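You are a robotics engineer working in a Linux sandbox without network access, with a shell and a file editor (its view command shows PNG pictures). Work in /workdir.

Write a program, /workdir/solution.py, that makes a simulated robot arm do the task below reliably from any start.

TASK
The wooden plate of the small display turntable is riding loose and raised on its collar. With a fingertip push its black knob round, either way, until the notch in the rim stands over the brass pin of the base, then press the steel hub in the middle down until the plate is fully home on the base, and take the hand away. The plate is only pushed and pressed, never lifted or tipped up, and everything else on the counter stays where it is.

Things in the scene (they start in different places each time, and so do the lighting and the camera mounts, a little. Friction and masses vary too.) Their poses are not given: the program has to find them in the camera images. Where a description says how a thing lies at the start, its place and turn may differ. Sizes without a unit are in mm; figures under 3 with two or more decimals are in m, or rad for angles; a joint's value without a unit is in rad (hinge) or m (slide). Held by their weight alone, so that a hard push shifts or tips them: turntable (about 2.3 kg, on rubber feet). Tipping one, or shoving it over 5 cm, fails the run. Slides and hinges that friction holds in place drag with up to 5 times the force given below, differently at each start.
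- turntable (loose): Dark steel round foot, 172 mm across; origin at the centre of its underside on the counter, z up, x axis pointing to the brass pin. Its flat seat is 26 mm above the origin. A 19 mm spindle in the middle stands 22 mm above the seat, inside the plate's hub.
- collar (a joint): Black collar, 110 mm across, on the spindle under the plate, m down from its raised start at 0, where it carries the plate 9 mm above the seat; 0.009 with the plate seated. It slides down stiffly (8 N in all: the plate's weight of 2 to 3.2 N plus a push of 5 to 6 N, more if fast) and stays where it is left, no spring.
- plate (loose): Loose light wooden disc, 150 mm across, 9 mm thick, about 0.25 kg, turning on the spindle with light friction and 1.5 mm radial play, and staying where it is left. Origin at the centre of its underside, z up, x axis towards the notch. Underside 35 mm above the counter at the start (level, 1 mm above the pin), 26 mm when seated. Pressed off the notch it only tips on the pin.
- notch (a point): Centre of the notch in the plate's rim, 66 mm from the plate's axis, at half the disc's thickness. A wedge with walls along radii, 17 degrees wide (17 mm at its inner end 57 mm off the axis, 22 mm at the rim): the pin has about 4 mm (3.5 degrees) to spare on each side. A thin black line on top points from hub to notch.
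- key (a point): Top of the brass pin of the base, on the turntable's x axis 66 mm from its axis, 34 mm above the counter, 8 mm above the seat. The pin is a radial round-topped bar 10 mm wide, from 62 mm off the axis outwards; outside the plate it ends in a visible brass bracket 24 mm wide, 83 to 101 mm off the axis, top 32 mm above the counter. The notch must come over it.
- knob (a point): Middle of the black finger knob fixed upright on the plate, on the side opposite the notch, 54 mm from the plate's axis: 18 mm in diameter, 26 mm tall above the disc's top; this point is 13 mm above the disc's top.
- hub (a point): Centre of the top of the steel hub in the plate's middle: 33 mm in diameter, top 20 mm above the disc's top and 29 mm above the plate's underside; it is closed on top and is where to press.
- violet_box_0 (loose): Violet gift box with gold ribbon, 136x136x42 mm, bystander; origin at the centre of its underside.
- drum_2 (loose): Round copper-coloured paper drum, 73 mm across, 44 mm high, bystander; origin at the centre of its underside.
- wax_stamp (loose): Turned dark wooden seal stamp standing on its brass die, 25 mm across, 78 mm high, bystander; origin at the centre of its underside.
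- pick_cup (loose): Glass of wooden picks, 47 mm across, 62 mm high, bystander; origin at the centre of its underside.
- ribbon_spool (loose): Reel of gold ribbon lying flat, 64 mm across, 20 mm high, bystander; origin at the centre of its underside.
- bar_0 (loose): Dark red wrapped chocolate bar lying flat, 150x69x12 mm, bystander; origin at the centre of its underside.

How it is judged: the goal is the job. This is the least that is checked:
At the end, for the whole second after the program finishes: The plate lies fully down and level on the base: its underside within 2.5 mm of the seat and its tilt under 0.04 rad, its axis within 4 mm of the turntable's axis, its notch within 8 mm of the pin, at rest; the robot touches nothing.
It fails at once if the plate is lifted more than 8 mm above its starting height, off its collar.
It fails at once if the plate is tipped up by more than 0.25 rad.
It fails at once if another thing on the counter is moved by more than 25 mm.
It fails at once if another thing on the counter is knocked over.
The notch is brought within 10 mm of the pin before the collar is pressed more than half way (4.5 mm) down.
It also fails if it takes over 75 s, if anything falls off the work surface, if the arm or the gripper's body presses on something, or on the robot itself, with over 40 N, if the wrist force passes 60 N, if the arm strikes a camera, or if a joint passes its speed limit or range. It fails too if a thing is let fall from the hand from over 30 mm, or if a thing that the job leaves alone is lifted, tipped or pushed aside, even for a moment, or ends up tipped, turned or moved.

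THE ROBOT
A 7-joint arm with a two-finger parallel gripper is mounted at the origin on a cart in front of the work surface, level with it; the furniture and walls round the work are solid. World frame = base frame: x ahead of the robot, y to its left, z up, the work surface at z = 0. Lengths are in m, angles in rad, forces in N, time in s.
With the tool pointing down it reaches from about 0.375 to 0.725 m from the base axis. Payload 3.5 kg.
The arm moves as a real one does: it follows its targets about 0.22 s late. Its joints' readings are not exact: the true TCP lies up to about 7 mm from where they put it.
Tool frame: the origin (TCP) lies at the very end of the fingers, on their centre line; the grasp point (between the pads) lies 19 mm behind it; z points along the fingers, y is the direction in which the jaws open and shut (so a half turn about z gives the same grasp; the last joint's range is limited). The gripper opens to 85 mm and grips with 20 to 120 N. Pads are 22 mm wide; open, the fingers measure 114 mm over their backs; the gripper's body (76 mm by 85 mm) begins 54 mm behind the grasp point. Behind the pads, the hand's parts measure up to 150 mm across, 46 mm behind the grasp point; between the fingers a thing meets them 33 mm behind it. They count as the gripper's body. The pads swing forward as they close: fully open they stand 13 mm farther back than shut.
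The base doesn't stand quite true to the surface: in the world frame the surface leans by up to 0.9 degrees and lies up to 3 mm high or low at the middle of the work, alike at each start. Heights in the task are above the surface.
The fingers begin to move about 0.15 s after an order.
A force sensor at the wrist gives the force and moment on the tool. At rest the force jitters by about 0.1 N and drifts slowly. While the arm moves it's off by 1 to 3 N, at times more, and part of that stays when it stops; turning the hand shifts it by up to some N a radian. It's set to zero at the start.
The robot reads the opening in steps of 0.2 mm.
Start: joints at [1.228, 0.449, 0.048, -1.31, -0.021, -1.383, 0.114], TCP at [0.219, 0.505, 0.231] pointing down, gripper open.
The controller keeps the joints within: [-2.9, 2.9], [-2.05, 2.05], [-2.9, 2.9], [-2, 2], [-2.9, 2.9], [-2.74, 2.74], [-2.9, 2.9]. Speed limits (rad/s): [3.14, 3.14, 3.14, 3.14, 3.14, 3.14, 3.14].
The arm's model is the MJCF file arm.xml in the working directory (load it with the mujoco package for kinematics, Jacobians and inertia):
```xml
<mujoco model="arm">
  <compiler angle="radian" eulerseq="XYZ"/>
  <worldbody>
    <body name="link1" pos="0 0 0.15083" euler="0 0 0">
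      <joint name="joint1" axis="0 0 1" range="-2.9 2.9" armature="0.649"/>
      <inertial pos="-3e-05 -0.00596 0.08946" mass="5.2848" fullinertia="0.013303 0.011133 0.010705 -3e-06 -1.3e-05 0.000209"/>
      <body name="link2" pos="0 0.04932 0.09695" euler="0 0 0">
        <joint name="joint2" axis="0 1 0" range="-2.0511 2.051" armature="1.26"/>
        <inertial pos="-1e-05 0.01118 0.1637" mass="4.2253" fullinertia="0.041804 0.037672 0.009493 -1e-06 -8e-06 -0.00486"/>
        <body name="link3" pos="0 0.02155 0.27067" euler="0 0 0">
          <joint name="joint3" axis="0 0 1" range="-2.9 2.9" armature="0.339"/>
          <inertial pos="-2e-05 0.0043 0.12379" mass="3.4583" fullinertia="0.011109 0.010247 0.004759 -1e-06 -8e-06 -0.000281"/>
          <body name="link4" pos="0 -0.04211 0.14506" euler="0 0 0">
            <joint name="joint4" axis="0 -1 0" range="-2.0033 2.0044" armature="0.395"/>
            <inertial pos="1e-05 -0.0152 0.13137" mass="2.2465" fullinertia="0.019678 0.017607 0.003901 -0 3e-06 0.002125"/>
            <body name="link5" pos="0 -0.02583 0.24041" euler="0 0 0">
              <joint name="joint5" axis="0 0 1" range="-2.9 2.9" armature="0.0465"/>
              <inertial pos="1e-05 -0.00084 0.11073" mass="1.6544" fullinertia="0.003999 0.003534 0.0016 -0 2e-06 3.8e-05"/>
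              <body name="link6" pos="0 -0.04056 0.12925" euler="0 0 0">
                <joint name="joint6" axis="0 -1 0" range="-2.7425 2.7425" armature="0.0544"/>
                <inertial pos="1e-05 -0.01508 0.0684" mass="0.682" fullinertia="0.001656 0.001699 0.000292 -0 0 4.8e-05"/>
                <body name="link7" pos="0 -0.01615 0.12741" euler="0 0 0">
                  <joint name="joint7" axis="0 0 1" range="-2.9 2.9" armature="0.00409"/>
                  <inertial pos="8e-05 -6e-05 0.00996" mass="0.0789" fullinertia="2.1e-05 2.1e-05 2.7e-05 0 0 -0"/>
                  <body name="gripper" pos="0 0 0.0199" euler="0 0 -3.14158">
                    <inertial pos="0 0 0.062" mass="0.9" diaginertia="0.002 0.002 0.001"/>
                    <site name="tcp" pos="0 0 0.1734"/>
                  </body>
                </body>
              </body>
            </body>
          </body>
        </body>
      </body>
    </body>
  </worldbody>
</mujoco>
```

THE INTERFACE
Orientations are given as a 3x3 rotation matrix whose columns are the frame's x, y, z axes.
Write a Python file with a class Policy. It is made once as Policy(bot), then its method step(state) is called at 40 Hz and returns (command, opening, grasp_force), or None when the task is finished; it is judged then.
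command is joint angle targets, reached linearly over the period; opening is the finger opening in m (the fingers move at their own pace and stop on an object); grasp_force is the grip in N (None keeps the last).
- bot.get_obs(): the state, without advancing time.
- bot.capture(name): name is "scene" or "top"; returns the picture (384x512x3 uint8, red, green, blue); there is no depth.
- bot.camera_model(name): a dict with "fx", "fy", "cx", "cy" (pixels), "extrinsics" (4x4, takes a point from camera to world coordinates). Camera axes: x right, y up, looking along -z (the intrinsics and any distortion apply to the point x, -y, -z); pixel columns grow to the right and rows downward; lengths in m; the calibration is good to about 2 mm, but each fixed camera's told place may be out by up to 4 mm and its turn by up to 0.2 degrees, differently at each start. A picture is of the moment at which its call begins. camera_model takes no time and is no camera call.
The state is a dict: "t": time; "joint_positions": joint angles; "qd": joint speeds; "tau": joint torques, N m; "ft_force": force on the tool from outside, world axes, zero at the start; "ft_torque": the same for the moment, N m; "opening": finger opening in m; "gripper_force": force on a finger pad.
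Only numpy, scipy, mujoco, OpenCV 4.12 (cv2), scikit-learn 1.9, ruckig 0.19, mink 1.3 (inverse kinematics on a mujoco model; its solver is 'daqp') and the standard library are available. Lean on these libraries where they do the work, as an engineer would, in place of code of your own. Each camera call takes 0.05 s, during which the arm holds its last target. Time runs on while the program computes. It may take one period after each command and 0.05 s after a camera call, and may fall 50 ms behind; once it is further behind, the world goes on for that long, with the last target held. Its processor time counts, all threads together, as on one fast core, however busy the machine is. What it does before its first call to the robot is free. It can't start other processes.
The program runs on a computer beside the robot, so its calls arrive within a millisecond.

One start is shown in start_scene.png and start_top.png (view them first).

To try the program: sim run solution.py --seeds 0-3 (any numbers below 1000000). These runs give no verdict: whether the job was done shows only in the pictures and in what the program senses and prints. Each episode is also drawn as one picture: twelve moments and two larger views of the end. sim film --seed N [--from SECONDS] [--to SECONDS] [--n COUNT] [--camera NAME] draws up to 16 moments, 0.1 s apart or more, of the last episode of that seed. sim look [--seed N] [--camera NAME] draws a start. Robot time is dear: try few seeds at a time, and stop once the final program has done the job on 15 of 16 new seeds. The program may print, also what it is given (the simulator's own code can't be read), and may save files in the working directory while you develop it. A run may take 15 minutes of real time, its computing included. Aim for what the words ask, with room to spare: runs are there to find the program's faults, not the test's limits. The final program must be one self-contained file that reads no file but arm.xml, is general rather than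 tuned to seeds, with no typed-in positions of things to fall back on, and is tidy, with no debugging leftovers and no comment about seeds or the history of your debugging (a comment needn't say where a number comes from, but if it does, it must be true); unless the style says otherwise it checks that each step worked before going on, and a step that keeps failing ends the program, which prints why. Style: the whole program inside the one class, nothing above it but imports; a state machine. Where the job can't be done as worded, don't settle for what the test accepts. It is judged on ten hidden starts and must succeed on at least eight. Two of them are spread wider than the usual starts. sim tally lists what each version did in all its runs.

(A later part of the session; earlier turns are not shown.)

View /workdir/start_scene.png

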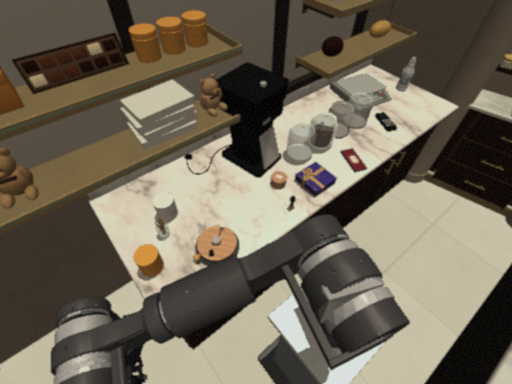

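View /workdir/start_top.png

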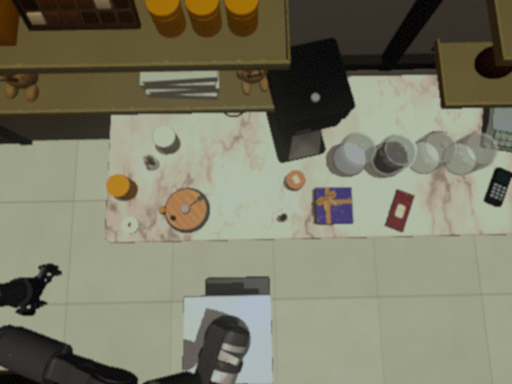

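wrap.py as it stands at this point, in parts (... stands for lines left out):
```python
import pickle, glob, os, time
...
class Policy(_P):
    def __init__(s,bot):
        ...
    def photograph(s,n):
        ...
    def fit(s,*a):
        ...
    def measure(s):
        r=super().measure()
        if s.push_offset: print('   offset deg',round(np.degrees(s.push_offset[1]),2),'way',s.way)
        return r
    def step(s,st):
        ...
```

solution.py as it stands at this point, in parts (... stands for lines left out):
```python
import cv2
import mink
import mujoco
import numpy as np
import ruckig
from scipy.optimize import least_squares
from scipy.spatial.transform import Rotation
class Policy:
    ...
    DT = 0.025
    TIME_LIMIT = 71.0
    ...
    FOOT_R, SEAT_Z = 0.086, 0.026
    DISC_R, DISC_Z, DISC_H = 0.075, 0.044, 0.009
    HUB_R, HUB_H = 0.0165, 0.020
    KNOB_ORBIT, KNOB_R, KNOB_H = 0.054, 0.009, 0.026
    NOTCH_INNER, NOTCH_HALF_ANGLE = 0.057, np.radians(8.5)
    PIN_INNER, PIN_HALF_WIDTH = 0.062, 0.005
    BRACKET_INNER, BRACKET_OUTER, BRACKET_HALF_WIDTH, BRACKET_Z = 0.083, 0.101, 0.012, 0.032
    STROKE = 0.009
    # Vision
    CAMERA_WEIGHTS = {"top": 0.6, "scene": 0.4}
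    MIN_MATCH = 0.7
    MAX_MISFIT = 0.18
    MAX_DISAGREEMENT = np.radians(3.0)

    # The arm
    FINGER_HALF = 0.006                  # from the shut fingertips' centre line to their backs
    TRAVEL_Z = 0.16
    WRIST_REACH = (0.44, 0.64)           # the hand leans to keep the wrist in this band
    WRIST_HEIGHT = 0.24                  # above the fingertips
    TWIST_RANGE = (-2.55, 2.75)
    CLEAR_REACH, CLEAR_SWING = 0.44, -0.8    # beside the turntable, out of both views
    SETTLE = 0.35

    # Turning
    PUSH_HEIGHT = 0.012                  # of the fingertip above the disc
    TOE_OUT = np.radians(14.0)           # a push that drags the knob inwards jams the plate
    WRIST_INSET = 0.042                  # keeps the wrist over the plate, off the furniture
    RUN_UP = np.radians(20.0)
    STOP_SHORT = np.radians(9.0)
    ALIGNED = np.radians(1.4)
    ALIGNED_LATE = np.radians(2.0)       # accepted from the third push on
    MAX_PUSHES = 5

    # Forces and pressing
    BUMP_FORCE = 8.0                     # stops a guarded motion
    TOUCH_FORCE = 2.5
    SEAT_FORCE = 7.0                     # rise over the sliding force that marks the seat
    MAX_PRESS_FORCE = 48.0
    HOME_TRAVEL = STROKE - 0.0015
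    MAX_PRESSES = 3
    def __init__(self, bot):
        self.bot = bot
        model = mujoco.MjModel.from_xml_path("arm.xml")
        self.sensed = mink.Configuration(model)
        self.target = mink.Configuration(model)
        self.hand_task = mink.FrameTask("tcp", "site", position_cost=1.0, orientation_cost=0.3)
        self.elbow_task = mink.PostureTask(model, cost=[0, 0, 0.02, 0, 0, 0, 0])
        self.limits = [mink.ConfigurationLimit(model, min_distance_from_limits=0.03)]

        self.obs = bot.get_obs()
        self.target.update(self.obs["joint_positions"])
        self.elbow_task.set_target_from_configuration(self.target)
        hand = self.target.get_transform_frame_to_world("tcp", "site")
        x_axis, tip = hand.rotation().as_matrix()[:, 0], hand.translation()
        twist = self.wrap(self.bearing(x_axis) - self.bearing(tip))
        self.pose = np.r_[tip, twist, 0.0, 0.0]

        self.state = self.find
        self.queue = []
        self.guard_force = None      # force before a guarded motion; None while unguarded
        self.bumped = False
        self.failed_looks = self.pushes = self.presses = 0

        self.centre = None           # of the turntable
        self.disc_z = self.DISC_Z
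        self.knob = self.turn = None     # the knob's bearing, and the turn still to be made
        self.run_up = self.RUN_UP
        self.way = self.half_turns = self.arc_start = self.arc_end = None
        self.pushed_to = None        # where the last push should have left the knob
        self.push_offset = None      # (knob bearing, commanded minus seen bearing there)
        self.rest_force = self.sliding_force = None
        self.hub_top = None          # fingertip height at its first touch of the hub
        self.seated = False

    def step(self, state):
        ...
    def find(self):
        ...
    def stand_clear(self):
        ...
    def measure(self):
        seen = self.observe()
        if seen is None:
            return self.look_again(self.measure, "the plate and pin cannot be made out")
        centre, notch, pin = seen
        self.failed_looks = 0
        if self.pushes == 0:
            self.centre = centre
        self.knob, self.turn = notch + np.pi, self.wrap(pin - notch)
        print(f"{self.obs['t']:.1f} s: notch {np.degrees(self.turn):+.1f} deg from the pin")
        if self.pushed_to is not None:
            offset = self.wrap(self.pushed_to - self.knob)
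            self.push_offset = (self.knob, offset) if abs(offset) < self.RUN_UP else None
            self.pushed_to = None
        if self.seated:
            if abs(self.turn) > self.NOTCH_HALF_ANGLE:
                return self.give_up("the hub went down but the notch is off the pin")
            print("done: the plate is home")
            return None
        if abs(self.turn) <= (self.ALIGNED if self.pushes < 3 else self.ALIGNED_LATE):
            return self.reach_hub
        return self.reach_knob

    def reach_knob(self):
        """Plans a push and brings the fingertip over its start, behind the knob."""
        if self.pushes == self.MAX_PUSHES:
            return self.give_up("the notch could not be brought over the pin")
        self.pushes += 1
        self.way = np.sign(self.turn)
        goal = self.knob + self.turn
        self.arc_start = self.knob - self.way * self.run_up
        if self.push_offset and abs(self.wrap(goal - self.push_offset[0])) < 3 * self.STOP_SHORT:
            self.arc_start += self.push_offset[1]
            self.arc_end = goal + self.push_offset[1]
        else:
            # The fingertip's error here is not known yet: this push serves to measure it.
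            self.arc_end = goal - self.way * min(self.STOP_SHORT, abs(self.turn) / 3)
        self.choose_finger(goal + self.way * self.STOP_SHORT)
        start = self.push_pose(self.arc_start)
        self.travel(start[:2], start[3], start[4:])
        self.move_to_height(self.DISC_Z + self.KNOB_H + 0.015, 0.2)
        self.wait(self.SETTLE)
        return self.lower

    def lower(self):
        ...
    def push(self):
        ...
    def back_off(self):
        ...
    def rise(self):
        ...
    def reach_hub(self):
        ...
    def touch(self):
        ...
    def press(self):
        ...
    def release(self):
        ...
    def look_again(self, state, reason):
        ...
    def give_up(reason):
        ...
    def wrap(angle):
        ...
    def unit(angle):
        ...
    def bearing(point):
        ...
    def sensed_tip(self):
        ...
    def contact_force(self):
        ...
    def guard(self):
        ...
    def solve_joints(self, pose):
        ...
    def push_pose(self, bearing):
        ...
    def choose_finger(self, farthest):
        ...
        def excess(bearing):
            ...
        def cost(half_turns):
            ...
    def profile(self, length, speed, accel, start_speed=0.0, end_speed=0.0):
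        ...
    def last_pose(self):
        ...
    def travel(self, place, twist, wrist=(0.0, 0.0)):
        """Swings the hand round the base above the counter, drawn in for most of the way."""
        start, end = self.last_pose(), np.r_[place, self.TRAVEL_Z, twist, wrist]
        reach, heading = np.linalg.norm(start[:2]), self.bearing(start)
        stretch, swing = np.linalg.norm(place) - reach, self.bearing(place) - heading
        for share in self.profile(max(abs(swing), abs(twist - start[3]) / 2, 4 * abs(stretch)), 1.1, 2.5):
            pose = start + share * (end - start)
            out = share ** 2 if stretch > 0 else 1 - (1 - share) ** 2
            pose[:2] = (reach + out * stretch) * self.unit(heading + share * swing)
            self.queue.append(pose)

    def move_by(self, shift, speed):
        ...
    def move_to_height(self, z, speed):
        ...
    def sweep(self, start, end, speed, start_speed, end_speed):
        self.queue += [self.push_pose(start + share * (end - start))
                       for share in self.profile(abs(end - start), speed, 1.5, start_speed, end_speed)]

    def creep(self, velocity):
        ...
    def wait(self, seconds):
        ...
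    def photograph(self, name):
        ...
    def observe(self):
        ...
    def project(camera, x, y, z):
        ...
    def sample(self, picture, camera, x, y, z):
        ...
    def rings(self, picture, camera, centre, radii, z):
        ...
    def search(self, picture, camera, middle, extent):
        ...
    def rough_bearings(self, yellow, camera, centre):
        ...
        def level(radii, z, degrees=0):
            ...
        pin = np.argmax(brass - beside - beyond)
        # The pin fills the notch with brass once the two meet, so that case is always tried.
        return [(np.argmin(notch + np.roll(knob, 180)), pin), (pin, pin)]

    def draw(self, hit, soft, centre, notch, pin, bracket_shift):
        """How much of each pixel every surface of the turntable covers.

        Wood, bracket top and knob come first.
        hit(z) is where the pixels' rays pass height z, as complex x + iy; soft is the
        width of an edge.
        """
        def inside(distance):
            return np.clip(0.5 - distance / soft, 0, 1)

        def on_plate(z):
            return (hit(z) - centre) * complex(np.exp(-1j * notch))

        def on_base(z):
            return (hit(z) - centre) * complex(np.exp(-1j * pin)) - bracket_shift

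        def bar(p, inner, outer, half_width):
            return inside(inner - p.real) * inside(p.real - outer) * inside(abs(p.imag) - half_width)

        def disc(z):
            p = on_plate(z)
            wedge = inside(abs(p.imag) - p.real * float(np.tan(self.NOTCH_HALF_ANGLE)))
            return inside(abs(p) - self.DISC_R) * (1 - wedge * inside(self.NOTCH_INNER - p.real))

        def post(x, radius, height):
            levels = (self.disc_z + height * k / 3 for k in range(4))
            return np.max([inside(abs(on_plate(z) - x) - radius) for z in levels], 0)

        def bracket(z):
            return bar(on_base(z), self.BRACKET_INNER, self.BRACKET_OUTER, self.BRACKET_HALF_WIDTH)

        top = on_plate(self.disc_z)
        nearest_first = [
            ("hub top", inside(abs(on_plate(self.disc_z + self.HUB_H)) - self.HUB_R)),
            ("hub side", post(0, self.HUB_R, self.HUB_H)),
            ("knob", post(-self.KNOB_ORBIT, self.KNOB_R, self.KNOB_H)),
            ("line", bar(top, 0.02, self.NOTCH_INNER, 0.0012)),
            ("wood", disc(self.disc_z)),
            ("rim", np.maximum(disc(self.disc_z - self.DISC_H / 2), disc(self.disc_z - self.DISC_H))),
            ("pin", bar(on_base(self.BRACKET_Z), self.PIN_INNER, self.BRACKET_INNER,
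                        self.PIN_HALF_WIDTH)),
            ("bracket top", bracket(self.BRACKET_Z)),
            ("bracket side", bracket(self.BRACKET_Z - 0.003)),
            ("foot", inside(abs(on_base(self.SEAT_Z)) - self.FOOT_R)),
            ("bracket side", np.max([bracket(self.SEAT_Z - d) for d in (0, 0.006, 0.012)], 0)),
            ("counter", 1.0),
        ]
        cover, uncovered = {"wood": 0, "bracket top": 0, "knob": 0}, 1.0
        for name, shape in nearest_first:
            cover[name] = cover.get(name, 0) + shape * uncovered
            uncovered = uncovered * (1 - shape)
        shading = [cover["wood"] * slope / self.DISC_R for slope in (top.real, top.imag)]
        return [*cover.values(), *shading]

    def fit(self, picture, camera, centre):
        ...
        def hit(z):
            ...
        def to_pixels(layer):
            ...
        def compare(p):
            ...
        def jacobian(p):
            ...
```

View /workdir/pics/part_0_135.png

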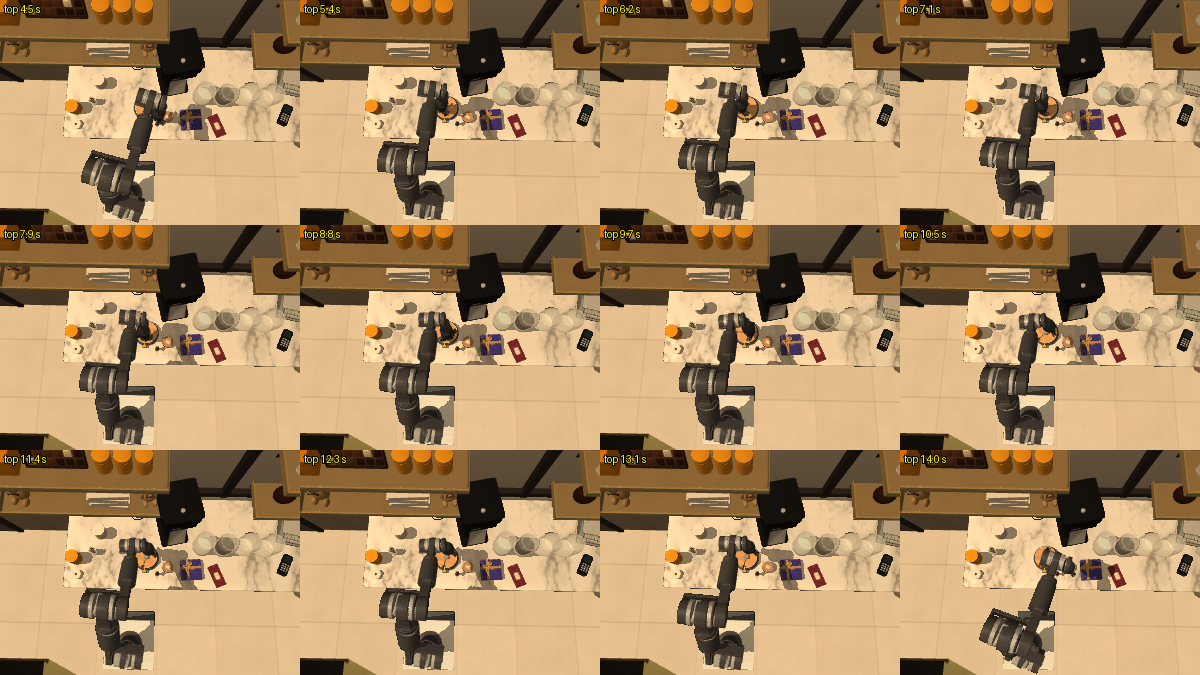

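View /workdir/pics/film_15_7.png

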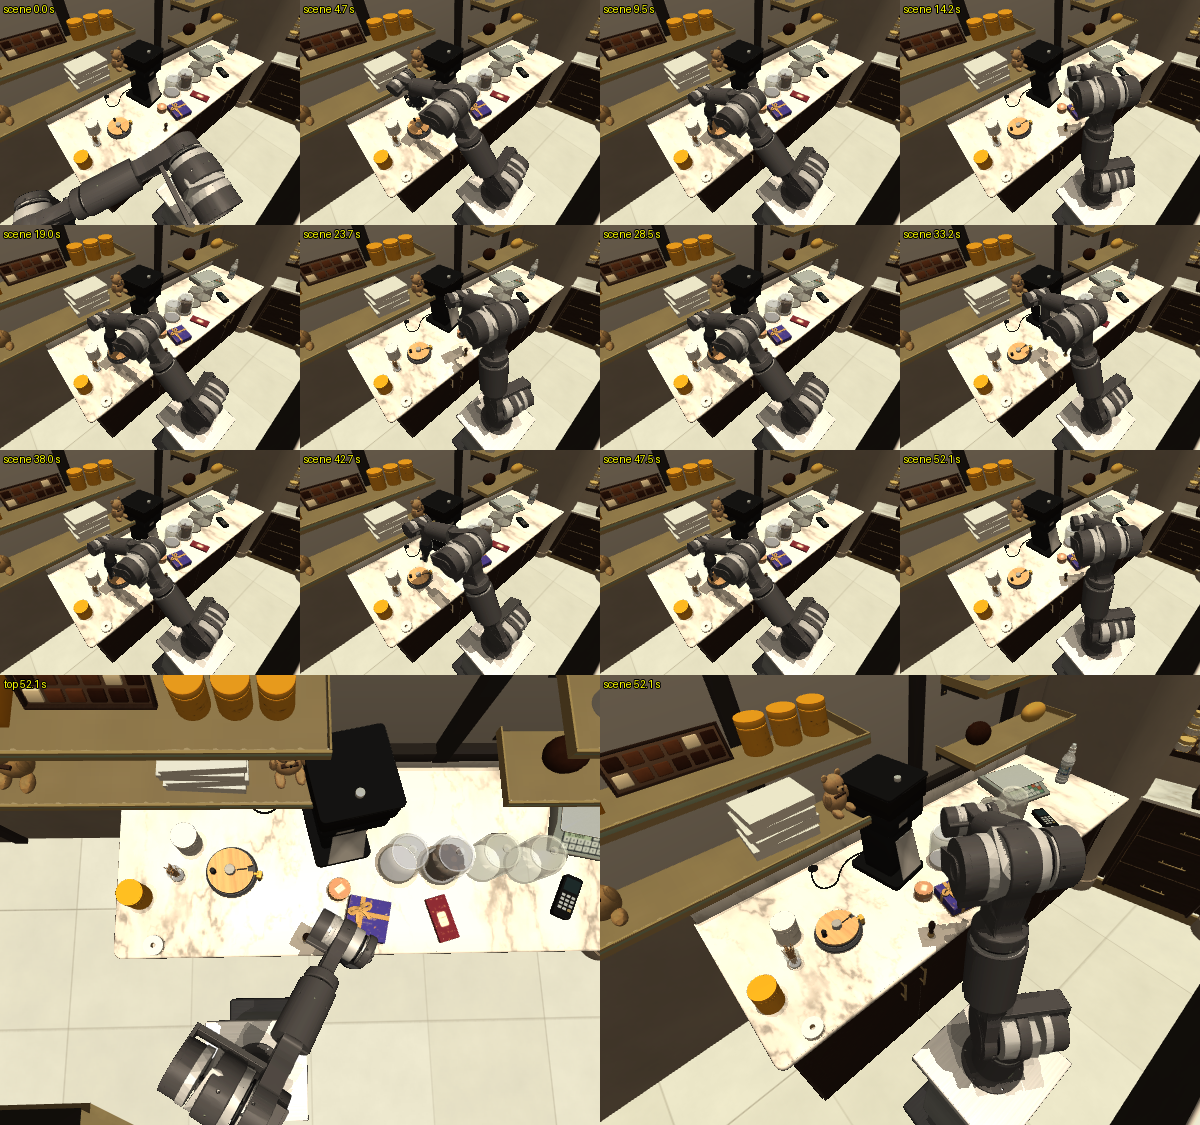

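```bash
cd /workdir; python - <<'E'
s=open('solution.py').read()
def R(a,b):
    global s
    assert s.count(a)==1,a
    s=s.replace(a,b)
def B(a,b,new):
    global s
    i=s.index(a);j=s.index(b,i);s=s[:i]+new+s[j:]
R("FINGER_HALF = 0.006","FINGER_HALF = 0.012")
R("RUN_UP = np.radians(20.0)","RUN_UP = np.radians(22.0)            # the fingertip comes down this far behind the knob")
R("    STOP_SHORT = np.radians(9.0)\n","""    STOP_SHORT = np.radians(10.0)        # of the goal, while the fingertip's error is unknown
    LEAST_REVERSAL = np.radians(5.0)
    OFFSET_SPAN = np.radians(32.0)       # how far round a measured fingertip error holds
""")
R("        self.push_offset = None      # (knob bearing, commanded minus seen bearing there)\n","        self.offsets = {}            # way of push: (knob bearing, commanded minus seen there)\n")
R("""            self.push_offset = (self.knob, offset) if abs(offset) < self.RUN_UP else None
""","""            if abs(offset) < self.RUN_UP:
                self.offsets[self.way] = (self.knob, offset)
""")
B("        self.arc_start = self.knob - self.way","        self.choose_finger",'''        known = {way: offset for way, (where, offset) in self.offsets.items()
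                 if abs(self.wrap(goal - where)) < self.OFFSET_SPAN}
        # Without an offset for its own way, a push must move the knob enough to measure one.
        if self.way in known:
            offset, advance = known[self.way], abs(self.turn)
        elif known:
            offset, advance = known[-self.way], max(abs(self.turn), self.LEAST_REVERSAL)
        else:
            offset, advance = 0.0, max(abs(self.turn) - self.STOP_SHORT, self.STOP_SHORT)
        self.arc_start = self.knob + offset - self.way * self.run_up
        self.arc_end = self.knob + offset + self.way * advance
''')
R("self.choose_finger(goal + self.way * self.STOP_SHORT)","self.choose_finger(goal + offset + self.way * self.STOP_SHORT)")
open('solution.py','w').write(s)
w=open('wrap.py').read().replace("if s.push_offset: print('   offset deg',round(np.degrees(s.push_offset[1]),2),'way',s.way)","print('   offsets',{int(k):np.round(np.degrees(v),1).tolist() for k,v in s.offsets.items()})")
open('wrap.py','w').write(w)
E
cat solution.py wrap.py > dev.py
(cat dev.py; cat <<'E'
    def reach_knob(s):
        r=super().reach_knob()
        if s.pushes==1: s.arc_end+=s.way*np.radians(7)
        return r
E
) > dev_over.py
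(cat dev.py; cat <<'E'
    def observe(s):
        r=super().observe()
        if s.presses==0: r=(r[0],r[1],r[2]+np.radians(7.0))
        return r
E
) > dev_miss.py
sim run dev_over.py --seeds 7; sim run dev_miss.py --seeds 2
```

```text
seed 7: ran (44.62 s, 1.99 s of it while the program computed)
  peaks (forces smoothed over 0.04 s; joint_speed as a share of its limit): {'wrist_N': 20.37, 'joint_speed': 0.41}
  printed:
    tag 05037
       fit (array([629.8,  78.3]), array([175.5, 261.6]), 86.1)
       fit (array([623.1,  80. ]), array([175.9, 261.1]), 85.21)
    2.7 s: notch +85.7 deg from the pin
       offsets {}
       fit (array([628.9,  79.5]), array([267.2, 262.5]), -4.7)
       fit (array([622.3,  80.9]), array([266.6, 262.2]), -4.47)
    13.4 s: notch -4.6 deg from the pin
       offsets {1: [447.0, -8.5]}
       fit (array([631.,  79.]), array([259.1, 261.3]), 2.17)
       fit (array([624.5,  80.6]), array([258.9, 260.6]), 1.68)
    22.5 s: notch +2.0 deg from the pin
       offsets {1: [447.0, -8.5], -1: [439.0, -5.6]}
       fit (array([630. ,  79.7]), array([262.3, 262. ]), -0.28)
       fit (array([623.3,  81.3]), array([262.2, 261.5]), -0.69)
    31.6 s: notch -0.4 deg from the pin
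       offsets {1: [442.2, -9.8], -1: [439.0, -5.6]}
    the hub went down 9.1 mm under 17 N
       fit (array([630.6,  80.2]), array([262.2, 261.6]), -0.57)
       fit (array([623.2,  81.6]), array([261.9, 261.5]), -0.42)
    42.8 s: notch -0.5 deg from the pin
    done: the plate is home
       offsets {1: [442.2, -9.8], -1: [439.0, -5.6]}
seed 7 drawn, picture: /workdir/pics/film_17_7.png
1 run
seed 2: ran (34.44 s, 1.54 s of it while the program computed)
  peaks (forces smoothed over 0.04 s; joint_speed as a share of its limit): {'wrist_N': 18.71, 'joint_speed': 0.83}
  printed:
    tag 33079
       fit (array([537.3,  91. ]), array([265.7, 214.6]), -51.12)
       fit (array([529.1,  96.7]), array([266.3, 214.4]), -51.9)
    2.6 s: notch -44.4 deg from the pin
       offsets {}
       fit (array([538. ,  89.7]), array([237.4, 213.7]), -23.69)
       fit (array([530. ,  95.3]), array([238.3, 213.4]), -24.93)
    12.4 s: notch -17.2 deg from the pin
       offsets {-1: [417.8, -6.2]}
       fit (array([536.6,  89.7]), array([220.1, 214.3]), -5.81)
       fit (array([528.6,  95.5]), array([219.8, 213.9]), -5.85)
    21.7 s: notch +1.2 deg from the pin
       offsets {-1: [400.0, -5.6]}
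    the hub went down 9.0 mm under 15 N
       fit (array([536.4,  90.5]), array([219. , 214.7]), -4.29)
       fit (array([528.9,  95.9]), array([218.7, 214. ]), -4.71)
    32.6 s: notch -4.5 deg from the pin
    done: the plate is home
       offsets {-1: [400.0, -5.6]}
seed 2 drawn, picture: /workdir/pics/film_18_2.png
1 run
```

```bash
cd /workdir; python - <<'E'
s=open('solution.py').read()
a="""        for share in self.profile(max(abs(swing), abs(twist - start[3]) / 2, 4 * abs(stretch)), 1.1, 2.5):
"""
assert a in s
s=s.replace(a,"""        length = max(abs(swing), 0.6 * abs(twist - start[3]), 4 * abs(stretch))
        for share in self.profile(length, 1.1, 2.5):
""")
open('solution.py','w').write(s)
E
cat solution.py wrap.py > dev.py
(cat dev.py; cat <<'E'
    def observe(s):
        r=super().observe()
        if s.presses==0: r=(r[0],r[1],r[2]+np.radians(10.5))
        return r
E
) > dev_miss.py; sim run dev_miss.py --seeds 4; sed -n 1,375p solution.py; awk 'length>100{print FILENAME":"NR": "length}' solution.py
```

```text
seed 4: ran (56.04 s, 2.37 s of it while the program computed)
  peaks (forces smoothed over 0.04 s; joint_speed as a share of its limit): {'wrist_N': 51.33, 'joint_speed': 0.66}
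  printed:
    tag 04652
       fit (array([554.4, -26.1]), array([296.4, 210.9]), -85.57)
       fit (array([556.5, -24.1]), array([296.4, 210.8]), -85.59)
    2.8 s: notch -75.1 deg from the pin
       offsets {}
       fit (array([554.8, -27.8]), array([240.5, 209.8]), -30.71)
       fit (array([557.2, -26.1]), array([241.3, 209.4]), -31.89)
    13.0 s: notch -20.7 deg from the pin
       offsets {-1: [420.8, -9.5]}
       fit (array([554.2, -27.7]), array([219.7, 210.1]), -9.59)
       fit (array([556.4, -25.9]), array([220.7, 209.9]), -10.8)
    23.5 s: notch +0.4 deg from the pin
       offsets {-1: [400.1, -9.4]}
    the hub went down 5.7 mm under 48 N
       fit (array([554.5, -27.6]), array([219.8, 210. ]), -9.86)
       fit (array([557.3, -25.6]), array([222.1, 209.8]), -12.35)
    35.0 s: notch -10.9 deg from the pin
       offsets {-1: [400.1, -9.4]}
       fit (array([554.8, -27.6]), array([211.2, 209.8]), -1.37)
       fit (array([555.9, -24.5]), array([211.5, 211.4]), -0.13)
    44.4 s: notch -0.9 deg from the pin
       offsets {-1: [391.3, -10.8]}
    the hub went down 8.0 mm under 8 N
       fit (array([555.4, -27.3]), array([211.1, 209.8]), -1.33)
       fit (array([557.4, -25.4]), array([211.6, 210.2]), -1.34)
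    54.2 s: notch -1.3 deg from the pin
    done: the plate is home
       offsets {-1: [391.3, -10.8]}
seed 4 drawn, picture: /workdir/pics/film_19_4.png
1 run
import cv2
import mink
import mujoco
import numpy as np
import ruckig
from scipy.optimize import least_squares
from scipy.spatial.transform import Rotation


class Policy:
    """Turns the plate by its knob until the notch is over the pin, then presses it home.

    find -> stand_clear -> measure -+-> reach_knob -> lower -> push -> back_off -+
                 ^                  +-> reach_hub -> touch -> press -> release --+
                 |                  +-> finished                                 |
                 +------------------------------- rise <-------------------------+

    Each state is a method. It is called once the motion queued by the state before it
    has run out, and returns the next state. A hand pose is (x, y, z, twist, dx, dy): the
    place of the shut fingertips, their turn about the vertical from the arm's heading,
    and how far the wrist stands off the vertical through them.
    """

    DT = 0.025
    TIME_LIMIT = 71.0

    # The turntable (m, rad); heights are above the counter, with the plate raised.
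    FOOT_R, SEAT_Z = 0.086, 0.026
    DISC_R, DISC_Z, DISC_H = 0.075, 0.044, 0.009
    HUB_R, HUB_H = 0.0165, 0.020
    KNOB_ORBIT, KNOB_R, KNOB_H = 0.054, 0.009, 0.026
    NOTCH_INNER, NOTCH_HALF_ANGLE = 0.057, np.radians(8.5)
    PIN_INNER, PIN_HALF_WIDTH = 0.062, 0.005
    BRACKET_INNER, BRACKET_OUTER, BRACKET_HALF_WIDTH, BRACKET_Z = 0.083, 0.101, 0.012, 0.032
    STROKE = 0.009

    # Vision
    CAMERA_WEIGHTS = {"top": 0.6, "scene": 0.4}
    MIN_MATCH = 0.7
    MAX_MISFIT = 0.18
    MAX_DISAGREEMENT = np.radians(3.0)

    # The arm
    FINGER_HALF = 0.012                  # from the shut fingertips' centre line to their backs
    TRAVEL_Z = 0.16
    WRIST_REACH = (0.44, 0.64)           # the hand leans to keep the wrist in this band
    WRIST_HEIGHT = 0.24                  # above the fingertips
    TWIST_RANGE = (-2.55, 2.75)
    CLEAR_REACH, CLEAR_SWING = 0.44, -0.8    # beside the turntable, out of both views
    SETTLE = 0.35

    # Turning
    PUSH_HEIGHT = 0.012                  # of the fingertip above the disc
    TOE_OUT = np.radians(14.0)           # a push that drags the knob inwards jams the plate
    WRIST_INSET = 0.042                  # keeps the wrist over the plate, off the furniture
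    RUN_UP = np.radians(22.0)            # the fingertip comes down this far behind the knob
    STOP_SHORT = np.radians(10.0)        # of the goal, while the fingertip's error is unknown
    LEAST_REVERSAL = np.radians(5.0)
    OFFSET_SPAN = np.radians(32.0)       # how far round a measured fingertip error holds
    ALIGNED = np.radians(1.4)
    ALIGNED_LATE = np.radians(2.0)       # accepted from the third push on
    MAX_PUSHES = 5

    # Forces and pressing
    BUMP_FORCE = 8.0                     # stops a guarded motion
    TOUCH_FORCE = 2.5
    SEAT_FORCE = 7.0                     # rise over the sliding force that marks the seat
    MAX_PRESS_FORCE = 48.0
    HOME_TRAVEL = STROKE - 0.0015
    MAX_PRESSES = 3

    def __init__(self, bot):
        self.bot = bot
        model = mujoco.MjModel.from_xml_path("arm.xml")
        self.sensed = mink.Configuration(model)
        self.target = mink.Configuration(model)
        self.hand_task = mink.FrameTask("tcp", "site", position_cost=1.0, orientation_cost=0.3)
        self.elbow_task = mink.PostureTask(model, cost=[0, 0, 0.02, 0, 0, 0, 0])
        self.limits = [mink.ConfigurationLimit(model, min_distance_from_limits=0.03)]

        self.obs = bot.get_obs()
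        self.target.update(self.obs["joint_positions"])
        self.elbow_task.set_target_from_configuration(self.target)
        hand = self.target.get_transform_frame_to_world("tcp", "site")
        x_axis, tip = hand.rotation().as_matrix()[:, 0], hand.translation()
        twist = self.wrap(self.bearing(x_axis) - self.bearing(tip))
        self.pose = np.r_[tip, twist, 0.0, 0.0]

        self.state = self.find
        self.queue = []
        self.guard_force = None      # force before a guarded motion; None while unguarded
        self.bumped = False
        self.failed_looks = self.pushes = self.presses = 0

        self.centre = None           # of the turntable
        self.disc_z = self.DISC_Z
        self.knob = self.turn = None     # the knob's bearing, and the turn still to be made
        self.run_up = self.RUN_UP
        self.way = self.half_turns = self.arc_start = self.arc_end = None
        self.pushed_to = None        # where the last push should have left the knob
        self.offsets = {}            # way of push: (knob bearing, commanded minus seen there)
        self.rest_force = self.sliding_force = None
        self.hub_top = None          # fingertip height at its first touch of the hub
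        self.seated = False

    def step(self, state):
        self.obs = state
        if state["t"] > self.TIME_LIMIT:
            return self.give_up("out of time")
        if self.guard_force is not None:
            if np.linalg.norm(state["ft_force"] - self.guard_force) > self.BUMP_FORCE:
                self.queue, self.guard_force, self.bumped = [], None, True
                self.pose = np.r_[self.sensed_tip(), self.pose[3:]]
        if not self.queue:
            self.guard_force = None
            self.state = self.state()
            if self.state is None:
                return None
        if self.queue:
            self.pose = self.queue.pop(0)
        return self.solve_joints(self.pose), 0.0, 60.0

    # ------------------------------------------------------------------ states

    def find(self):
        picture, camera = self.photograph("top")
        self.centre = self.search(picture, camera, (0.55, 0.0), (0.35, 0.7))
        if self.centre is None:
            return self.look_again(self.find, "the turntable is not in the top picture")
        return self.stand_clear

    def stand_clear(self):
        heading = self.bearing(self.centre) + self.CLEAR_SWING
        self.travel(self.CLEAR_REACH * self.unit(heading), self.pose[3])
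        self.wait(self.SETTLE)
        return self.measure

    def measure(self):
        seen = self.observe()
        if seen is None:
            return self.look_again(self.measure, "the plate and pin cannot be made out")
        centre, notch, pin = seen
        self.failed_looks = 0
        if self.pushes == 0:
            self.centre = centre
        self.knob, self.turn = notch + np.pi, self.wrap(pin - notch)
        print(f"{self.obs['t']:.1f} s: notch {np.degrees(self.turn):+.1f} deg from the pin")
        if self.pushed_to is not None:
            offset = self.wrap(self.pushed_to - self.knob)
            if abs(offset) < self.RUN_UP:
                self.offsets[self.way] = (self.knob, offset)
            self.pushed_to = None
        if self.seated:
            if abs(self.turn) > self.NOTCH_HALF_ANGLE:
                return self.give_up("the hub went down but the notch is off the pin")
            print("done: the plate is home")
            return None
        if abs(self.turn) <= (self.ALIGNED if self.pushes < 3 else self.ALIGNED_LATE):
            return self.reach_hub
        return self.reach_knob

    def reach_knob(self):
        """Plans a push and brings the fingertip over its start, behind the knob."""
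        if self.pushes == self.MAX_PUSHES:
            return self.give_up("the notch could not be brought over the pin")
        self.pushes += 1
        self.way = np.sign(self.turn)
        goal = self.knob + self.turn
        known = {way: offset for way, (where, offset) in self.offsets.items()
                 if abs(self.wrap(goal - where)) < self.OFFSET_SPAN}
        # Without an offset for its own way, a push must move the knob enough to measure one.
        if self.way in known:
            offset, advance = known[self.way], abs(self.turn)
        elif known:
            offset, advance = known[-self.way], max(abs(self.turn), self.LEAST_REVERSAL)
        else:
            offset, advance = 0.0, max(abs(self.turn) - self.STOP_SHORT, self.STOP_SHORT)
        self.arc_start = self.knob + offset - self.way * self.run_up
        self.arc_end = self.knob + offset + self.way * advance
        self.choose_finger(goal + offset + self.way * self.STOP_SHORT)
        start = self.push_pose(self.arc_start)
        self.travel(start[:2], start[3], start[4:])
        self.move_to_height(self.DISC_Z + self.KNOB_H + 0.015, 0.2)
        self.wait(self.SETTLE)
        return self.lower

    def lower(self):
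        if self.obs["opening"] > 0.004:
            return self.give_up("the fingers did not shut")
        self.guard()
        self.move_to_height(self.disc_z + self.PUSH_HEIGHT, 0.04)
        self.wait(0.15)
        return self.push

    def push(self):
        if self.bumped:
            print("the fingertip met something on its way down")
            self.run_up += self.STOP_SHORT
            return self.rise
        self.guard()
        # The last part is slow, so that the plate does not coast on.
        slow_from = self.arc_end - self.way * 0.12
        self.sweep(self.arc_start, slow_from, 0.9, 0.0, 0.2)
        self.sweep(slow_from, self.arc_end, 0.2, 0.2, 0.0)
        self.wait(self.SETTLE + 0.15)
        return self.back_off

    def back_off(self):
        """Takes the finger off the knob before it rises, so that it cannot lift the plate."""
        if self.bumped:
            print("the knob did not give way")
        else:
            self.pushed_to = self.arc_end
        face = self.pose[3] + self.bearing(self.pose) - self.half_turns * np.pi
        self.move_by([*(-0.008 * self.way * self.unit(face + np.pi / 2)), 0.0], 0.04)
        return self.rise

    def rise(self):
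        self.bumped = False
        self.move_to_height(self.TRAVEL_Z, 0.25)
        return self.stand_clear

    def reach_hub(self):
        if self.presses == self.MAX_PRESSES:
            return self.give_up("the plate would not go home")
        self.presses += 1
        self.travel(self.centre, self.wrap(2 * self.pose[3]) / 2)
        self.move_to_height(self.DISC_Z + self.HUB_H + 0.014, 0.2)
        self.wait(self.SETTLE + 0.25)
        self.rest_force = None
        return self.touch

    def touch(self):
        if self.rest_force is None:
            self.rest_force = self.obs["ft_force"].copy()
        if self.contact_force()[2] > self.TOUCH_FORCE:
            if self.hub_top is None:
                self.hub_top = self.sensed_tip()[2]
            self.sliding_force = 0.0
            return self.press
        if self.pose[2] < self.disc_z + self.HUB_H - 0.014:
            print("the fingertip did not find the hub")
            return self.rise
        self.creep([0, 0, -0.007])
        return self.touch

    def press(self):
        """Sinks the hub until, at the end of its stroke, the force rises against the seat."""
        force, travel = self.contact_force(), self.hub_top - self.sensed_tip()[2]
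        if travel < self.HOME_TRAVEL:
            self.sliding_force = force[2]
        if (force[2] > min(self.sliding_force + self.SEAT_FORCE, self.MAX_PRESS_FORCE)
                or travel > 2 * self.STROKE):
            self.seated = self.HOME_TRAVEL <= travel <= 2 * self.STROKE
            self.disc_z = self.DISC_Z - np.clip(travel, 0, self.STROKE)
            print(f"the hub went down {travel * 1000:.1f} mm under {force[2]:.0f} N")
            return self.release
        # Slower as the force grows, and giving way sideways so as not to shove the base.
        sink = np.interp(force[2], (20.0, self.MAX_PRESS_FORCE), (0.004, 0.001))
        self.creep([*(0.0003 * force[:2]), -sink])
        return self.press

    def release(self):
        self.move_by([0.0, 0.0, 0.012], 0.03)
        return self.rise

    def look_again(self, state, reason):
        self.failed_looks += 1
        if self.failed_looks > 3:
            return self.give_up(reason)
        self.wait(0.3)
        return state

    @staticmethod
    def give_up(reason):
        print("giving up:", reason)
        return None

    # ------------------------------------------------------------------ motion

    @staticmethod
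    def wrap(angle):
        return (angle + np.pi) % (2 * np.pi) - np.pi

    @staticmethod
    def unit(angle):
        return np.array([np.cos(angle), np.sin(angle)])

    @staticmethod
    def bearing(point):
        return np.arctan2(point[1], point[0])

    def sensed_tip(self):
        self.sensed.update(self.obs["joint_positions"])
        return self.sensed.get_transform_frame_to_world("tcp", "site").translation()

    def contact_force(self):
        return self.obs["ft_force"] - self.rest_force

    def guard(self):
        self.guard_force = self.obs["ft_force"].copy()

    def solve_joints(self, pose):
        wrist = pose[:2] + pose[4:]
        reach = np.linalg.norm(wrist)
        dx, dy = (wrist * np.clip(reach, *self.WRIST_REACH) / reach - pose[:2]) / self.WRIST_HEIGHT
        upright = Rotation.from_euler("ZX", [self.bearing(pose) + pose[3], np.pi])
        turn = Rotation.from_rotvec([-dy, dx, 0.0]) * upright
        self.hand_task.set_target(mink.SE3.from_rotation_and_translation(
            mink.SO3.from_matrix(turn.as_matrix()), pose[:3]))
        for _ in range(3):
            speed = mink.solve_ik(self.target, [self.hand_task, self.elbow_task], self.DT,
                                  "daqp", damping=1e-6, limits=self.limits)
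            self.target.integrate_inplace(speed, self.DT)
        return self.target.q

    def push_pose(self, bearing):
        """The hand pose with the back of a finger flat against a knob at this bearing."""
        face = bearing - self.way * self.TOE_OUT
        behind = -self.way * (self.KNOB_R + self.FINGER_HALF) * self.unit(face + np.pi / 2)
        tip = self.centre + self.KNOB_ORBIT * self.unit(bearing) + behind
        twist = face + self.half_turns * np.pi - self.bearing(tip)
        return np.r_[tip, self.disc_z + self.PUSH_HEIGHT, twist, -self.WRIST_INSET * self.unit(face)]

    def choose_finger(self, farthest):
        """Picks the finger that lets the last joint follow the arc, or cuts the arc short."""
        def excess(bearing):
            twist = self.push_pose(bearing)[3]
            return twist - np.clip(twist, *self.TWIST_RANGE)

        def cost(half_turns):
            self.half_turns = half_turns
            return (abs(excess(self.arc_start)), abs(excess(farthest)),
                    abs(self.push_pose(self.arc_start)[3] - self.pose[3]))

        self.half_turns = min(range(-5, 6), key=cost)
        self.arc_end -= excess(self.arc_end)

    def profile(self, length, speed, accel, start_speed=0.0, end_speed=0.0):
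        """The share of a jerk-limited run of this length done at the end of each period."""
        if length < 1e-5:
            return [1.0]
        ask = ruckig.InputParameter(1)
        ask.current_position, ask.target_position = [0.0], [length]
        ask.current_velocity, ask.target_velocity = [start_speed], [end_speed]
        ask.max_velocity, ask.max_acceleration, ask.max_jerk = [speed], [accel], [8 * accel]
        run = ruckig.Trajectory(1)
        ruckig.Ruckig(1).calculate(ask, run)
        times = np.linspace(0, run.duration, int(np.ceil(run.duration / self.DT)) + 1)[1:]
        return [run.at_time(t)[0][0] / length for t in times]

    def last_pose(self):
        return self.queue[-1] if self.queue else self.pose

    def travel(self, place, twist, wrist=(0.0, 0.0)):
        """Swings the hand round the base above the counter, drawn in for most of the way."""
        start, end = self.last_pose(), np.r_[place, self.TRAVEL_Z, twist, wrist]
        reach, heading = np.linalg.norm(start[:2]), self.bearing(start)
        stretch, swing = np.linalg.norm(place) - reach, self.bearing(place) - heading
        length = max(abs(swing), 0.6 * abs(twist - start[3]), 4 * abs(stretch))
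        for share in self.profile(length, 1.1, 2.5):
            pose = start + share * (end - start)
            out = share ** 2 if stretch > 0 else 1 - (1 - share) ** 2
            pose[:2] = (reach + out * stretch) * self.unit(heading + share * swing)
            self.queue.append(pose)

    def move_by(self, shift, speed):
        start, change = self.last_pose(), np.r_[shift, np.zeros(3)]
        self.queue += [start + share * change
                       for share in self.profile(np.linalg.norm(shift), speed, 1.0)]

    def move_to_height(self, z, speed):
        self.move_by([0.0, 0.0, z - self.last_pose()[2]], speed)

    def sweep(self, start, end, speed, start_speed, end_speed):
solution.py:323: 101
solution.py:377: 103
solution.py:472: 101
solution.py:493: 102
```

```bash
cd /workdir; python - <<'E'
s=open('solution.py').read()
def R(a,b):
    global s
    assert s.count(a)==1,a
    s=s.replace(a,b)
R("    MAX_PRESS_FORCE = 48.0\n    HOME_TRAVEL = STROKE - 0.0015\n","    MAX_PRESS_FORCE = 46.0\n    HOME_TRAVEL = STROKE - 0.001\n")
R("    SEAT_FORCE =","    LEAST_SLIDING_FORCE = 9.0\n    SEAT_FORCE =")
R("self.sliding_force = 0.0","self.sliding_force = self.LEAST_SLIDING_FORCE")
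R("self.sliding_force = force[2]","self.sliding_force = max(force[2], self.LEAST_SLIDING_FORCE)")
R('(0.55, 0.0), (0.35, 0.7))','*self.WORKSPACE)')
R("    MIN_MATCH =","    WORKSPACE = ((0.55, 0.0), (0.35, 0.7))   # middle and half extent of the area searched\n    MIN_MATCH =")
R("""        return np.r_[tip, self.disc_z + self.PUSH_HEIGHT, twist, -self.WRIST_INSET * self.unit(face)]""","""        wrist = -self.WRIST_INSET * self.unit(face)
        return np.r_[tip, self.disc_z + self.PUSH_HEIGHT, twist, wrist]""")
R("""        self.queue += [self.push_pose(start + share * (end - start))
                       for share in self.profile(abs(end - start), speed, 1.5, start_speed, end_speed)]""","""        shares = self.profile(abs(end - start), speed, 1.5, start_speed, end_speed)
        self.queue += [self.push_pose(start + share * (end - start)) for share in shares]""")
R("""            return inside(inner - p.real) * inside(p.real - outer) * inside(abs(p.imag) - half_width)""","""            along = inside(inner - p.real) * inside(p.real - outer)
            return along * inside(abs(p.imag) - half_width)""")
R("""np.maximum(disc(self.disc_z - self.DISC_H / 2), disc(self.disc_z - self.DISC_H))),""","""np.max([disc(self.disc_z - self.DISC_H * k) for k in (0.5, 1.0)], 0)),""")
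R("""        Wood, bracket top and knob come first.
        hit(z) is where the pixels' rays pass height z, as complex x + iy; soft is the
        width of an edge.""","""        Wood, bracket top and knob come first. hit(z) is where the pixels' rays pass
        height z, as complex x + iy; soft is the width of an edge.""")
open('solution.py','w').write(s)
E
sed -n 378,600p solution.py; sim run solution.py --seeds 2000-2007
```

```text
    def sweep(self, start, end, speed, start_speed, end_speed):
        shares = self.profile(abs(end - start), speed, 1.5, start_speed, end_speed)
        self.queue += [self.push_pose(start + share * (end - start)) for share in shares]

    def creep(self, velocity):
        self.queue.append(self.pose + np.r_[velocity, np.zeros(3)] * self.DT)

    def wait(self, seconds):
        self.queue += [self.last_pose()] * round(seconds / self.DT)

    # ------------------------------------------------------------------ vision

    def photograph(self, name):
        return self.bot.capture(name).astype(np.float32), self.bot.camera_model(name)

    def observe(self):
        """The plate's centre and the bearings of notch and pin, or None if in doubt."""
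        views, weights = [], []
        for name, weight in self.CAMERA_WEIGHTS.items():
            picture, camera = self.photograph(name)
            centre = self.search(picture, camera, self.centre, (0.13, 0.13))
            view = None if centre is None else self.fit(picture, camera, centre)
            if view is not None:
                views.append(view)
                weights.append(weight)
        if not views:
            return None
        centres, bearings = map(np.array, zip(*views))
        spread = self.wrap(bearings - bearings[0])
        if np.abs(spread).max() > self.MAX_DISAGREEMENT:
            # The top camera has the plainer view.
            centres, spread, weights = centres[:1], spread[:1], weights[:1]
        notch, pin = bearings[0] + np.average(spread, 0, weights)
        return np.average(centres, 0, weights), notch, pin

    @staticmethod
    def project(camera, x, y, z):
        place = camera["extrinsics"]
        p = (np.stack(np.broadcast_arrays(x, y, z), -1) - place[:3, 3]) @ place[:3, :3]
        return (camera["cx"] - camera["fx"] * p[..., 0] / p[..., 2],
                camera["cy"] + camera["fy"] * p[..., 1] / p[..., 2])

    def sample(self, picture, camera, x, y, z):
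        u, v = self.project(camera, x, y, z)
        return cv2.remap(picture, u.astype(np.float32), v.astype(np.float32), cv2.INTER_LINEAR,
                         borderMode=cv2.BORDER_REPLICATE)

    def rings(self, picture, camera, centre, radii, z):
        """The picture along level circles round centre: a row per radius, a column per degree."""
        x, y = centre[:, None, None] + self.unit(np.radians(np.arange(360)))[:, None] * np.c_[radii]
        return self.sample(picture, camera, x, y, z)

    def search(self, picture, camera, middle, extent):
        """The centre of the best match to a wooden ring round a steel hub, or None."""
        cell, half = 0.003, 30
        x, y = np.meshgrid(*(np.arange(m - e, m + e, cell) for m, e in zip(middle, extent)))
        warmth = self.sample(picture[..., 0] - picture[..., 2], camera, x, y, self.disc_z)
        radius = cell * np.hypot(*np.mgrid[-half:half + 1, -half:half + 1])
        ring = ((radius > self.HUB_R) & (radius < self.DISC_R)).astype(np.float32)
        match = cv2.matchTemplate(warmth, cv2.GaussianBlur(ring, (0, 0), 1), cv2.TM_CCOEFF_NORMED)
        _, best, _, (column, row) = cv2.minMaxLoc(match)
        if best < self.MIN_MATCH:
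            return None
        return np.array([x[0, column + half], y[row + half, 0]])

    def rough_bearings(self, yellow, camera, centre):
        """Likely pairs of notch and pin bearings, in degrees."""
        def level(radii, z, degrees=0):
            row = self.rings(yellow, camera, centre, radii, z).mean(0)
            return np.mean([np.roll(row, k) for k in range(-degrees, degrees + 1)], 0)

        knob = level([0.051, 0.057], self.disc_z + self.KNOB_H / 2, 4)
        notch = level([0.062, 0.066], self.disc_z, 4) + level([0.03, 0.04, 0.05], self.disc_z)
        brass = level([0.088, 0.092, 0.096], self.BRACKET_Z, 4)
        beside = (np.roll(brass, 18) + np.roll(brass, -18)) / 2
        beyond = np.maximum(level([0.112, 0.116], self.BRACKET_Z, 4), 0)
        pin = np.argmax(brass - beside - beyond)
        # The pin fills the notch with brass once the two meet, so that case is always tried.
        return [(np.argmin(notch + np.roll(knob, 180)), pin), (pin, pin)]

    def draw(self, hit, soft, centre, notch, pin, bracket_shift):
        """How much of each pixel every surface of the turntable covers.

        Wood, bracket top and knob come first. hit(z) is where the pixels' rays pass
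        height z, as complex x + iy; soft is the width of an edge.
        """
        def inside(distance):
            return np.clip(0.5 - distance / soft, 0, 1)

        def on_plate(z):
            return (hit(z) - centre) * complex(np.exp(-1j * notch))

        def on_base(z):
            return (hit(z) - centre) * complex(np.exp(-1j * pin)) - bracket_shift

        def bar(p, inner, outer, half_width):
            along = inside(inner - p.real) * inside(p.real - outer)
            return along * inside(abs(p.imag) - half_width)

        def disc(z):
            p = on_plate(z)
            wedge = inside(abs(p.imag) - p.real * float(np.tan(self.NOTCH_HALF_ANGLE)))
            return inside(abs(p) - self.DISC_R) * (1 - wedge * inside(self.NOTCH_INNER - p.real))

        def post(x, radius, height):
            levels = (self.disc_z + height * k / 3 for k in range(4))
            return np.max([inside(abs(on_plate(z) - x) - radius) for z in levels], 0)

        def bracket(z):
            return bar(on_base(z), self.BRACKET_INNER, self.BRACKET_OUTER, self.BRACKET_HALF_WIDTH)

        top = on_plate(self.disc_z)
        nearest_first = [
            ("hub top", inside(abs(on_plate(self.disc_z + self.HUB_H)) - self.HUB_R)),
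            ("hub side", post(0, self.HUB_R, self.HUB_H)),
            ("knob", post(-self.KNOB_ORBIT, self.KNOB_R, self.KNOB_H)),
            ("line", bar(top, 0.02, self.NOTCH_INNER, 0.0012)),
            ("wood", disc(self.disc_z)),
            ("rim", np.max([disc(self.disc_z - self.DISC_H * k) for k in (0.5, 1.0)], 0)),
            ("pin", bar(on_base(self.BRACKET_Z), self.PIN_INNER, self.BRACKET_INNER,
                        self.PIN_HALF_WIDTH)),
            ("bracket top", bracket(self.BRACKET_Z)),
            ("bracket side", bracket(self.BRACKET_Z - 0.003)),
            ("foot", inside(abs(on_base(self.SEAT_Z)) - self.FOOT_R)),
            ("bracket side", np.max([bracket(self.SEAT_Z - d) for d in (0, 0.006, 0.012)], 0)),
            ("counter", 1.0),
        ]
        cover, uncovered = {"wood": 0, "bracket top": 0, "knob": 0}, 1.0
        for name, shape in nearest_first:
            cover[name] = cover.get(name, 0) + shape * uncovered
            uncovered = uncovered * (1 - shape)
        shading = [cover["wood"] * slope / self.DISC_R for slope in (top.real, top.imag)]
        return [*cover.values(), *shading]

    def fit(self, picture, camera, centre):
        """Fits a drawing of the turntable to the picture: (centre, [notch, pin]) or None.

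        The fit is to yellowness against the counter, in which wood and brass stand out
        while steel, marble and the shadows on it are all near zero.
        """
        white = np.median(self.rings(picture, camera, centre, [0.11, 0.12, 0.13], 0.0), (0, 1))
        yellow = ((picture / white) @ [0.5, 0.5, -1.0]).astype(np.float32)

        half, fine, blur = 34, 2, 0.8
        u0, v0 = np.round(self.project(camera, *centre, self.BRACKET_Z))
        patch = cv2.getRectSubPix(yellow, (2 * half, 2 * half), (u0 - 0.5, v0 - 0.5))
        steps = (np.arange(2 * half * fine) + 0.5) / fine - 0.5 - half
        u, v = np.meshgrid(u0 + steps, v0 + steps)
        rays = np.stack([(u - camera["cx"]) / camera["fx"], (camera["cy"] - v) / camera["fy"],
                         -np.ones_like(u)], -1) @ camera["extrinsics"][:3, :3].T
        slope = ((rays[..., 0] + 1j * rays[..., 1]) / rays[..., 2]).astype(np.complex64)
        eye = camera["extrinsics"][:3, 3]
        soft = float(np.linalg.norm(eye - [*centre, self.disc_z]) / camera["fx"] / fine)

        def hit(z):
            return complex(*eye[:2]) + slope * float(z - eye[2])

        def to_pixels(layer):
            layer = cv2.GaussianBlur(layer.astype(np.float32), (0, 0), blur * fine)
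            return cv2.resize(layer, patch.shape, interpolation=cv2.INTER_AREA)

        near = to_pixels(abs(hit(self.BRACKET_Z) - complex(*centre)) < 0.112) > 0.5
        seen = patch[near].astype(float)

        def compare(p):
            """p: centre shift (mm), notch and pin bearings (degrees), bracket shift (mm)."""
            layers = self.draw(hit, soft, complex(*(centre + p[:2] / 1000)), *np.radians(p[2:4]),
                               float(p[4] / 1000))
            cover = np.stack([to_pixels(layer)[near] for layer in layers], 1).astype(float)
            shades = np.linalg.solve(cover.T @ cover + 0.01 * np.eye(len(layers)), cover.T @ seen)
            return cover @ shades - seen, shades

        def jacobian(p):
            here = compare(p)[0]
            return np.stack([(compare(p + nudge)[0] - here) / 0.2 for nudge in 0.2 * np.eye(5)], 1)

        fits = [least_squares(lambda p: compare(p)[0], np.r_[0.0, 0.0, bearings, 0.0], jacobian,
                              loss="soft_l1", f_scale=0.03, max_nfev=12, xtol=1e-4, ftol=1e-4)
                for bearings in self.rough_bearings(yellow, camera, centre)]
        p = min(fits, key=lambda result: result.cost).x
        misfit, (wood, brass, knob, *_) = compare(p)
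        plain = brass > 0.5 * wood and knob < 0.65 * wood and abs(p[4]) < 6
        if not plain or misfit.std() > self.MAX_MISFIT * wood:
            return None
        return centre + p[:2] / 1000, np.radians(p[2:4])
seed 2000: ran (37.26 s, 1.63 s of it while the program computed)
  peaks (forces smoothed over 0.04 s; joint_speed as a share of its limit): {'wrist_N': 20.92, 'joint_speed': 0.58}
  printed:
    2.7 s: notch -153.7 deg from the pin
    13.9 s: notch -16.3 deg from the pin
    24.4 s: notch -0.4 deg from the pin
    the hub went down 9.1 mm under 17 N
    35.5 s: notch -0.2 deg from the pin
    done: the plate is home
seed 2001: ran (44.88 s, 2.23 s of it while the program computed)
  peaks (forces smoothed over 0.04 s; joint_speed as a share of its limit): {'wrist_N': 19.79, 'joint_speed': 0.71}
  printed:
    2.8 s: notch +98.7 deg from the pin
    the knob did not give way
    13.0 s: notch +16.8 deg from the pin
    the knob did not give way
    23.1 s: notch +10.0 deg from the pin
    the knob did not give way
    31.8 s: notch -0.5 deg from the pin
    the hub went down 9.1 mm under 16 N
    43.0 s: notch -0.4 deg from the pin
    done: the plate is home
seed 2002: ran (36.51 s, 1.91 s of it while the program computed)
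  peaks (forces smoothed over 0.04 s; joint_speed as a share of its limit): {'wrist_N': 20.93, 'joint_speed': 0.61}
  printed:
    2.6 s: notch -84.4 deg from the pin
    13.3 s: notch -17.6 deg from the pin
    22.8 s: notch -0.4 deg from the pin
    the hub went down 9.1 mm under 17 N
    34.7 s: notch -0.7 deg from the pin
    done: the plate is home
seed 2003: ran (45.33 s, 2.08 s of it while the program computed)
  peaks (forces smoothed over 0.04 s; joint_speed as a share of its limit): {'wrist_N': 20.32, 'joint_speed': 0.63}
  printed:
    2.8 s: notch -104.2 deg from the pin
    14.1 s: notch -20.3 deg from the pin
    23.6 s: notch +3.1 deg from the pin
    32.4 s: notch +1.9 deg from the pin
    the hub went down 9.1 mm under 17 N
    43.6 s: notch +1.8 deg from the pin
    done: the plate is home
seed 2004: ran (37.52 s, 1.49 s of it while the program computed)
  peaks (forces smoothed over 0.04 s; joint_speed as a share of its limit): {'wrist_N': 19.85, 'joint_speed': 0.57}
  printed:
    2.9 s: notch +166.2 deg from the pin
    15.3 s: notch +18.1 deg from the pin
    24.5 s: notch -0.8 deg from the pin
    the hub went down 9.1 mm under 17 N
    35.8 s: notch -0.8 deg from the pin
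    done: the plate is home
seed 2005: ran (52.33 s, 2.55 s of it while the program computed)
  peaks (forces smoothed over 0.04 s; joint_speed as a share of its limit): {'wrist_N': 9.43, 'joint_speed': 0.59}
  printed:
    2.9 s: notch +127.3 deg from the pin
    14.0 s: notch +18.8 deg from the pin
    23.3 s: notch -3.4 deg from the pin
    32.8 s: notch -3.4 deg from the pin
    41.6 s: notch -3.4 deg from the pin
    50.5 s: notch -3.4 deg from the pin
    giving up: the notch could not be brought over the pin
seed 2006: ran (36.48 s, 1.62 s of it while the program computed)
  peaks (forces smoothed over 0.04 s; joint_speed as a share of its limit): {'wrist_N': 20.97, 'joint_speed': 0.55}
  printed:
    2.5 s: notch -154.1 deg from the pin
    14.8 s: notch -5.8 deg from the pin
    23.8 s: notch -0.4 deg from the pin
    the hub went down 9.1 mm under 17 N
    34.7 s: notch -0.7 deg from the pin
    done: the plate is home
seed 2007: ran (43.69 s, 1.89 s of it while the program computed)
  peaks (forces smoothed over 0.04 s; joint_speed as a share of its limit): {'wrist_N': 20.31, 'joint_speed': 0.6}
  printed:
    2.8 s: notch -62.6 deg from the pin
    12.6 s: notch -9.1 deg from the pin
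    21.4 s: notch +3.2 deg from the pin
    30.7 s: notch +1.6 deg from the pin
    the hub went down 9.1 mm under 17 N
    41.9 s: notch +1.6 deg from the pin
    done: the plate is home
seed 2000 drawn, picture: /workdir/pics/film_27_2000.png
seed 2001 drawn, picture: /workdir/pics/film_27_2001.png
seed 2002 drawn, picture: /workdir/pics/film_27_2002.png
seed 2003 drawn, picture: /workdir/pics/film_27_2003.png
seed 2004 drawn, picture: /workdir/pics/film_27_2004.png
seed 2005 drawn, picture: /workdir/pics/film_27_2005.png
seed 2006 drawn, picture: /workdir/pics/film_27_2006.png
seed 2007 drawn, picture: /workdir/pics/film_27_2007.png
8 run
```

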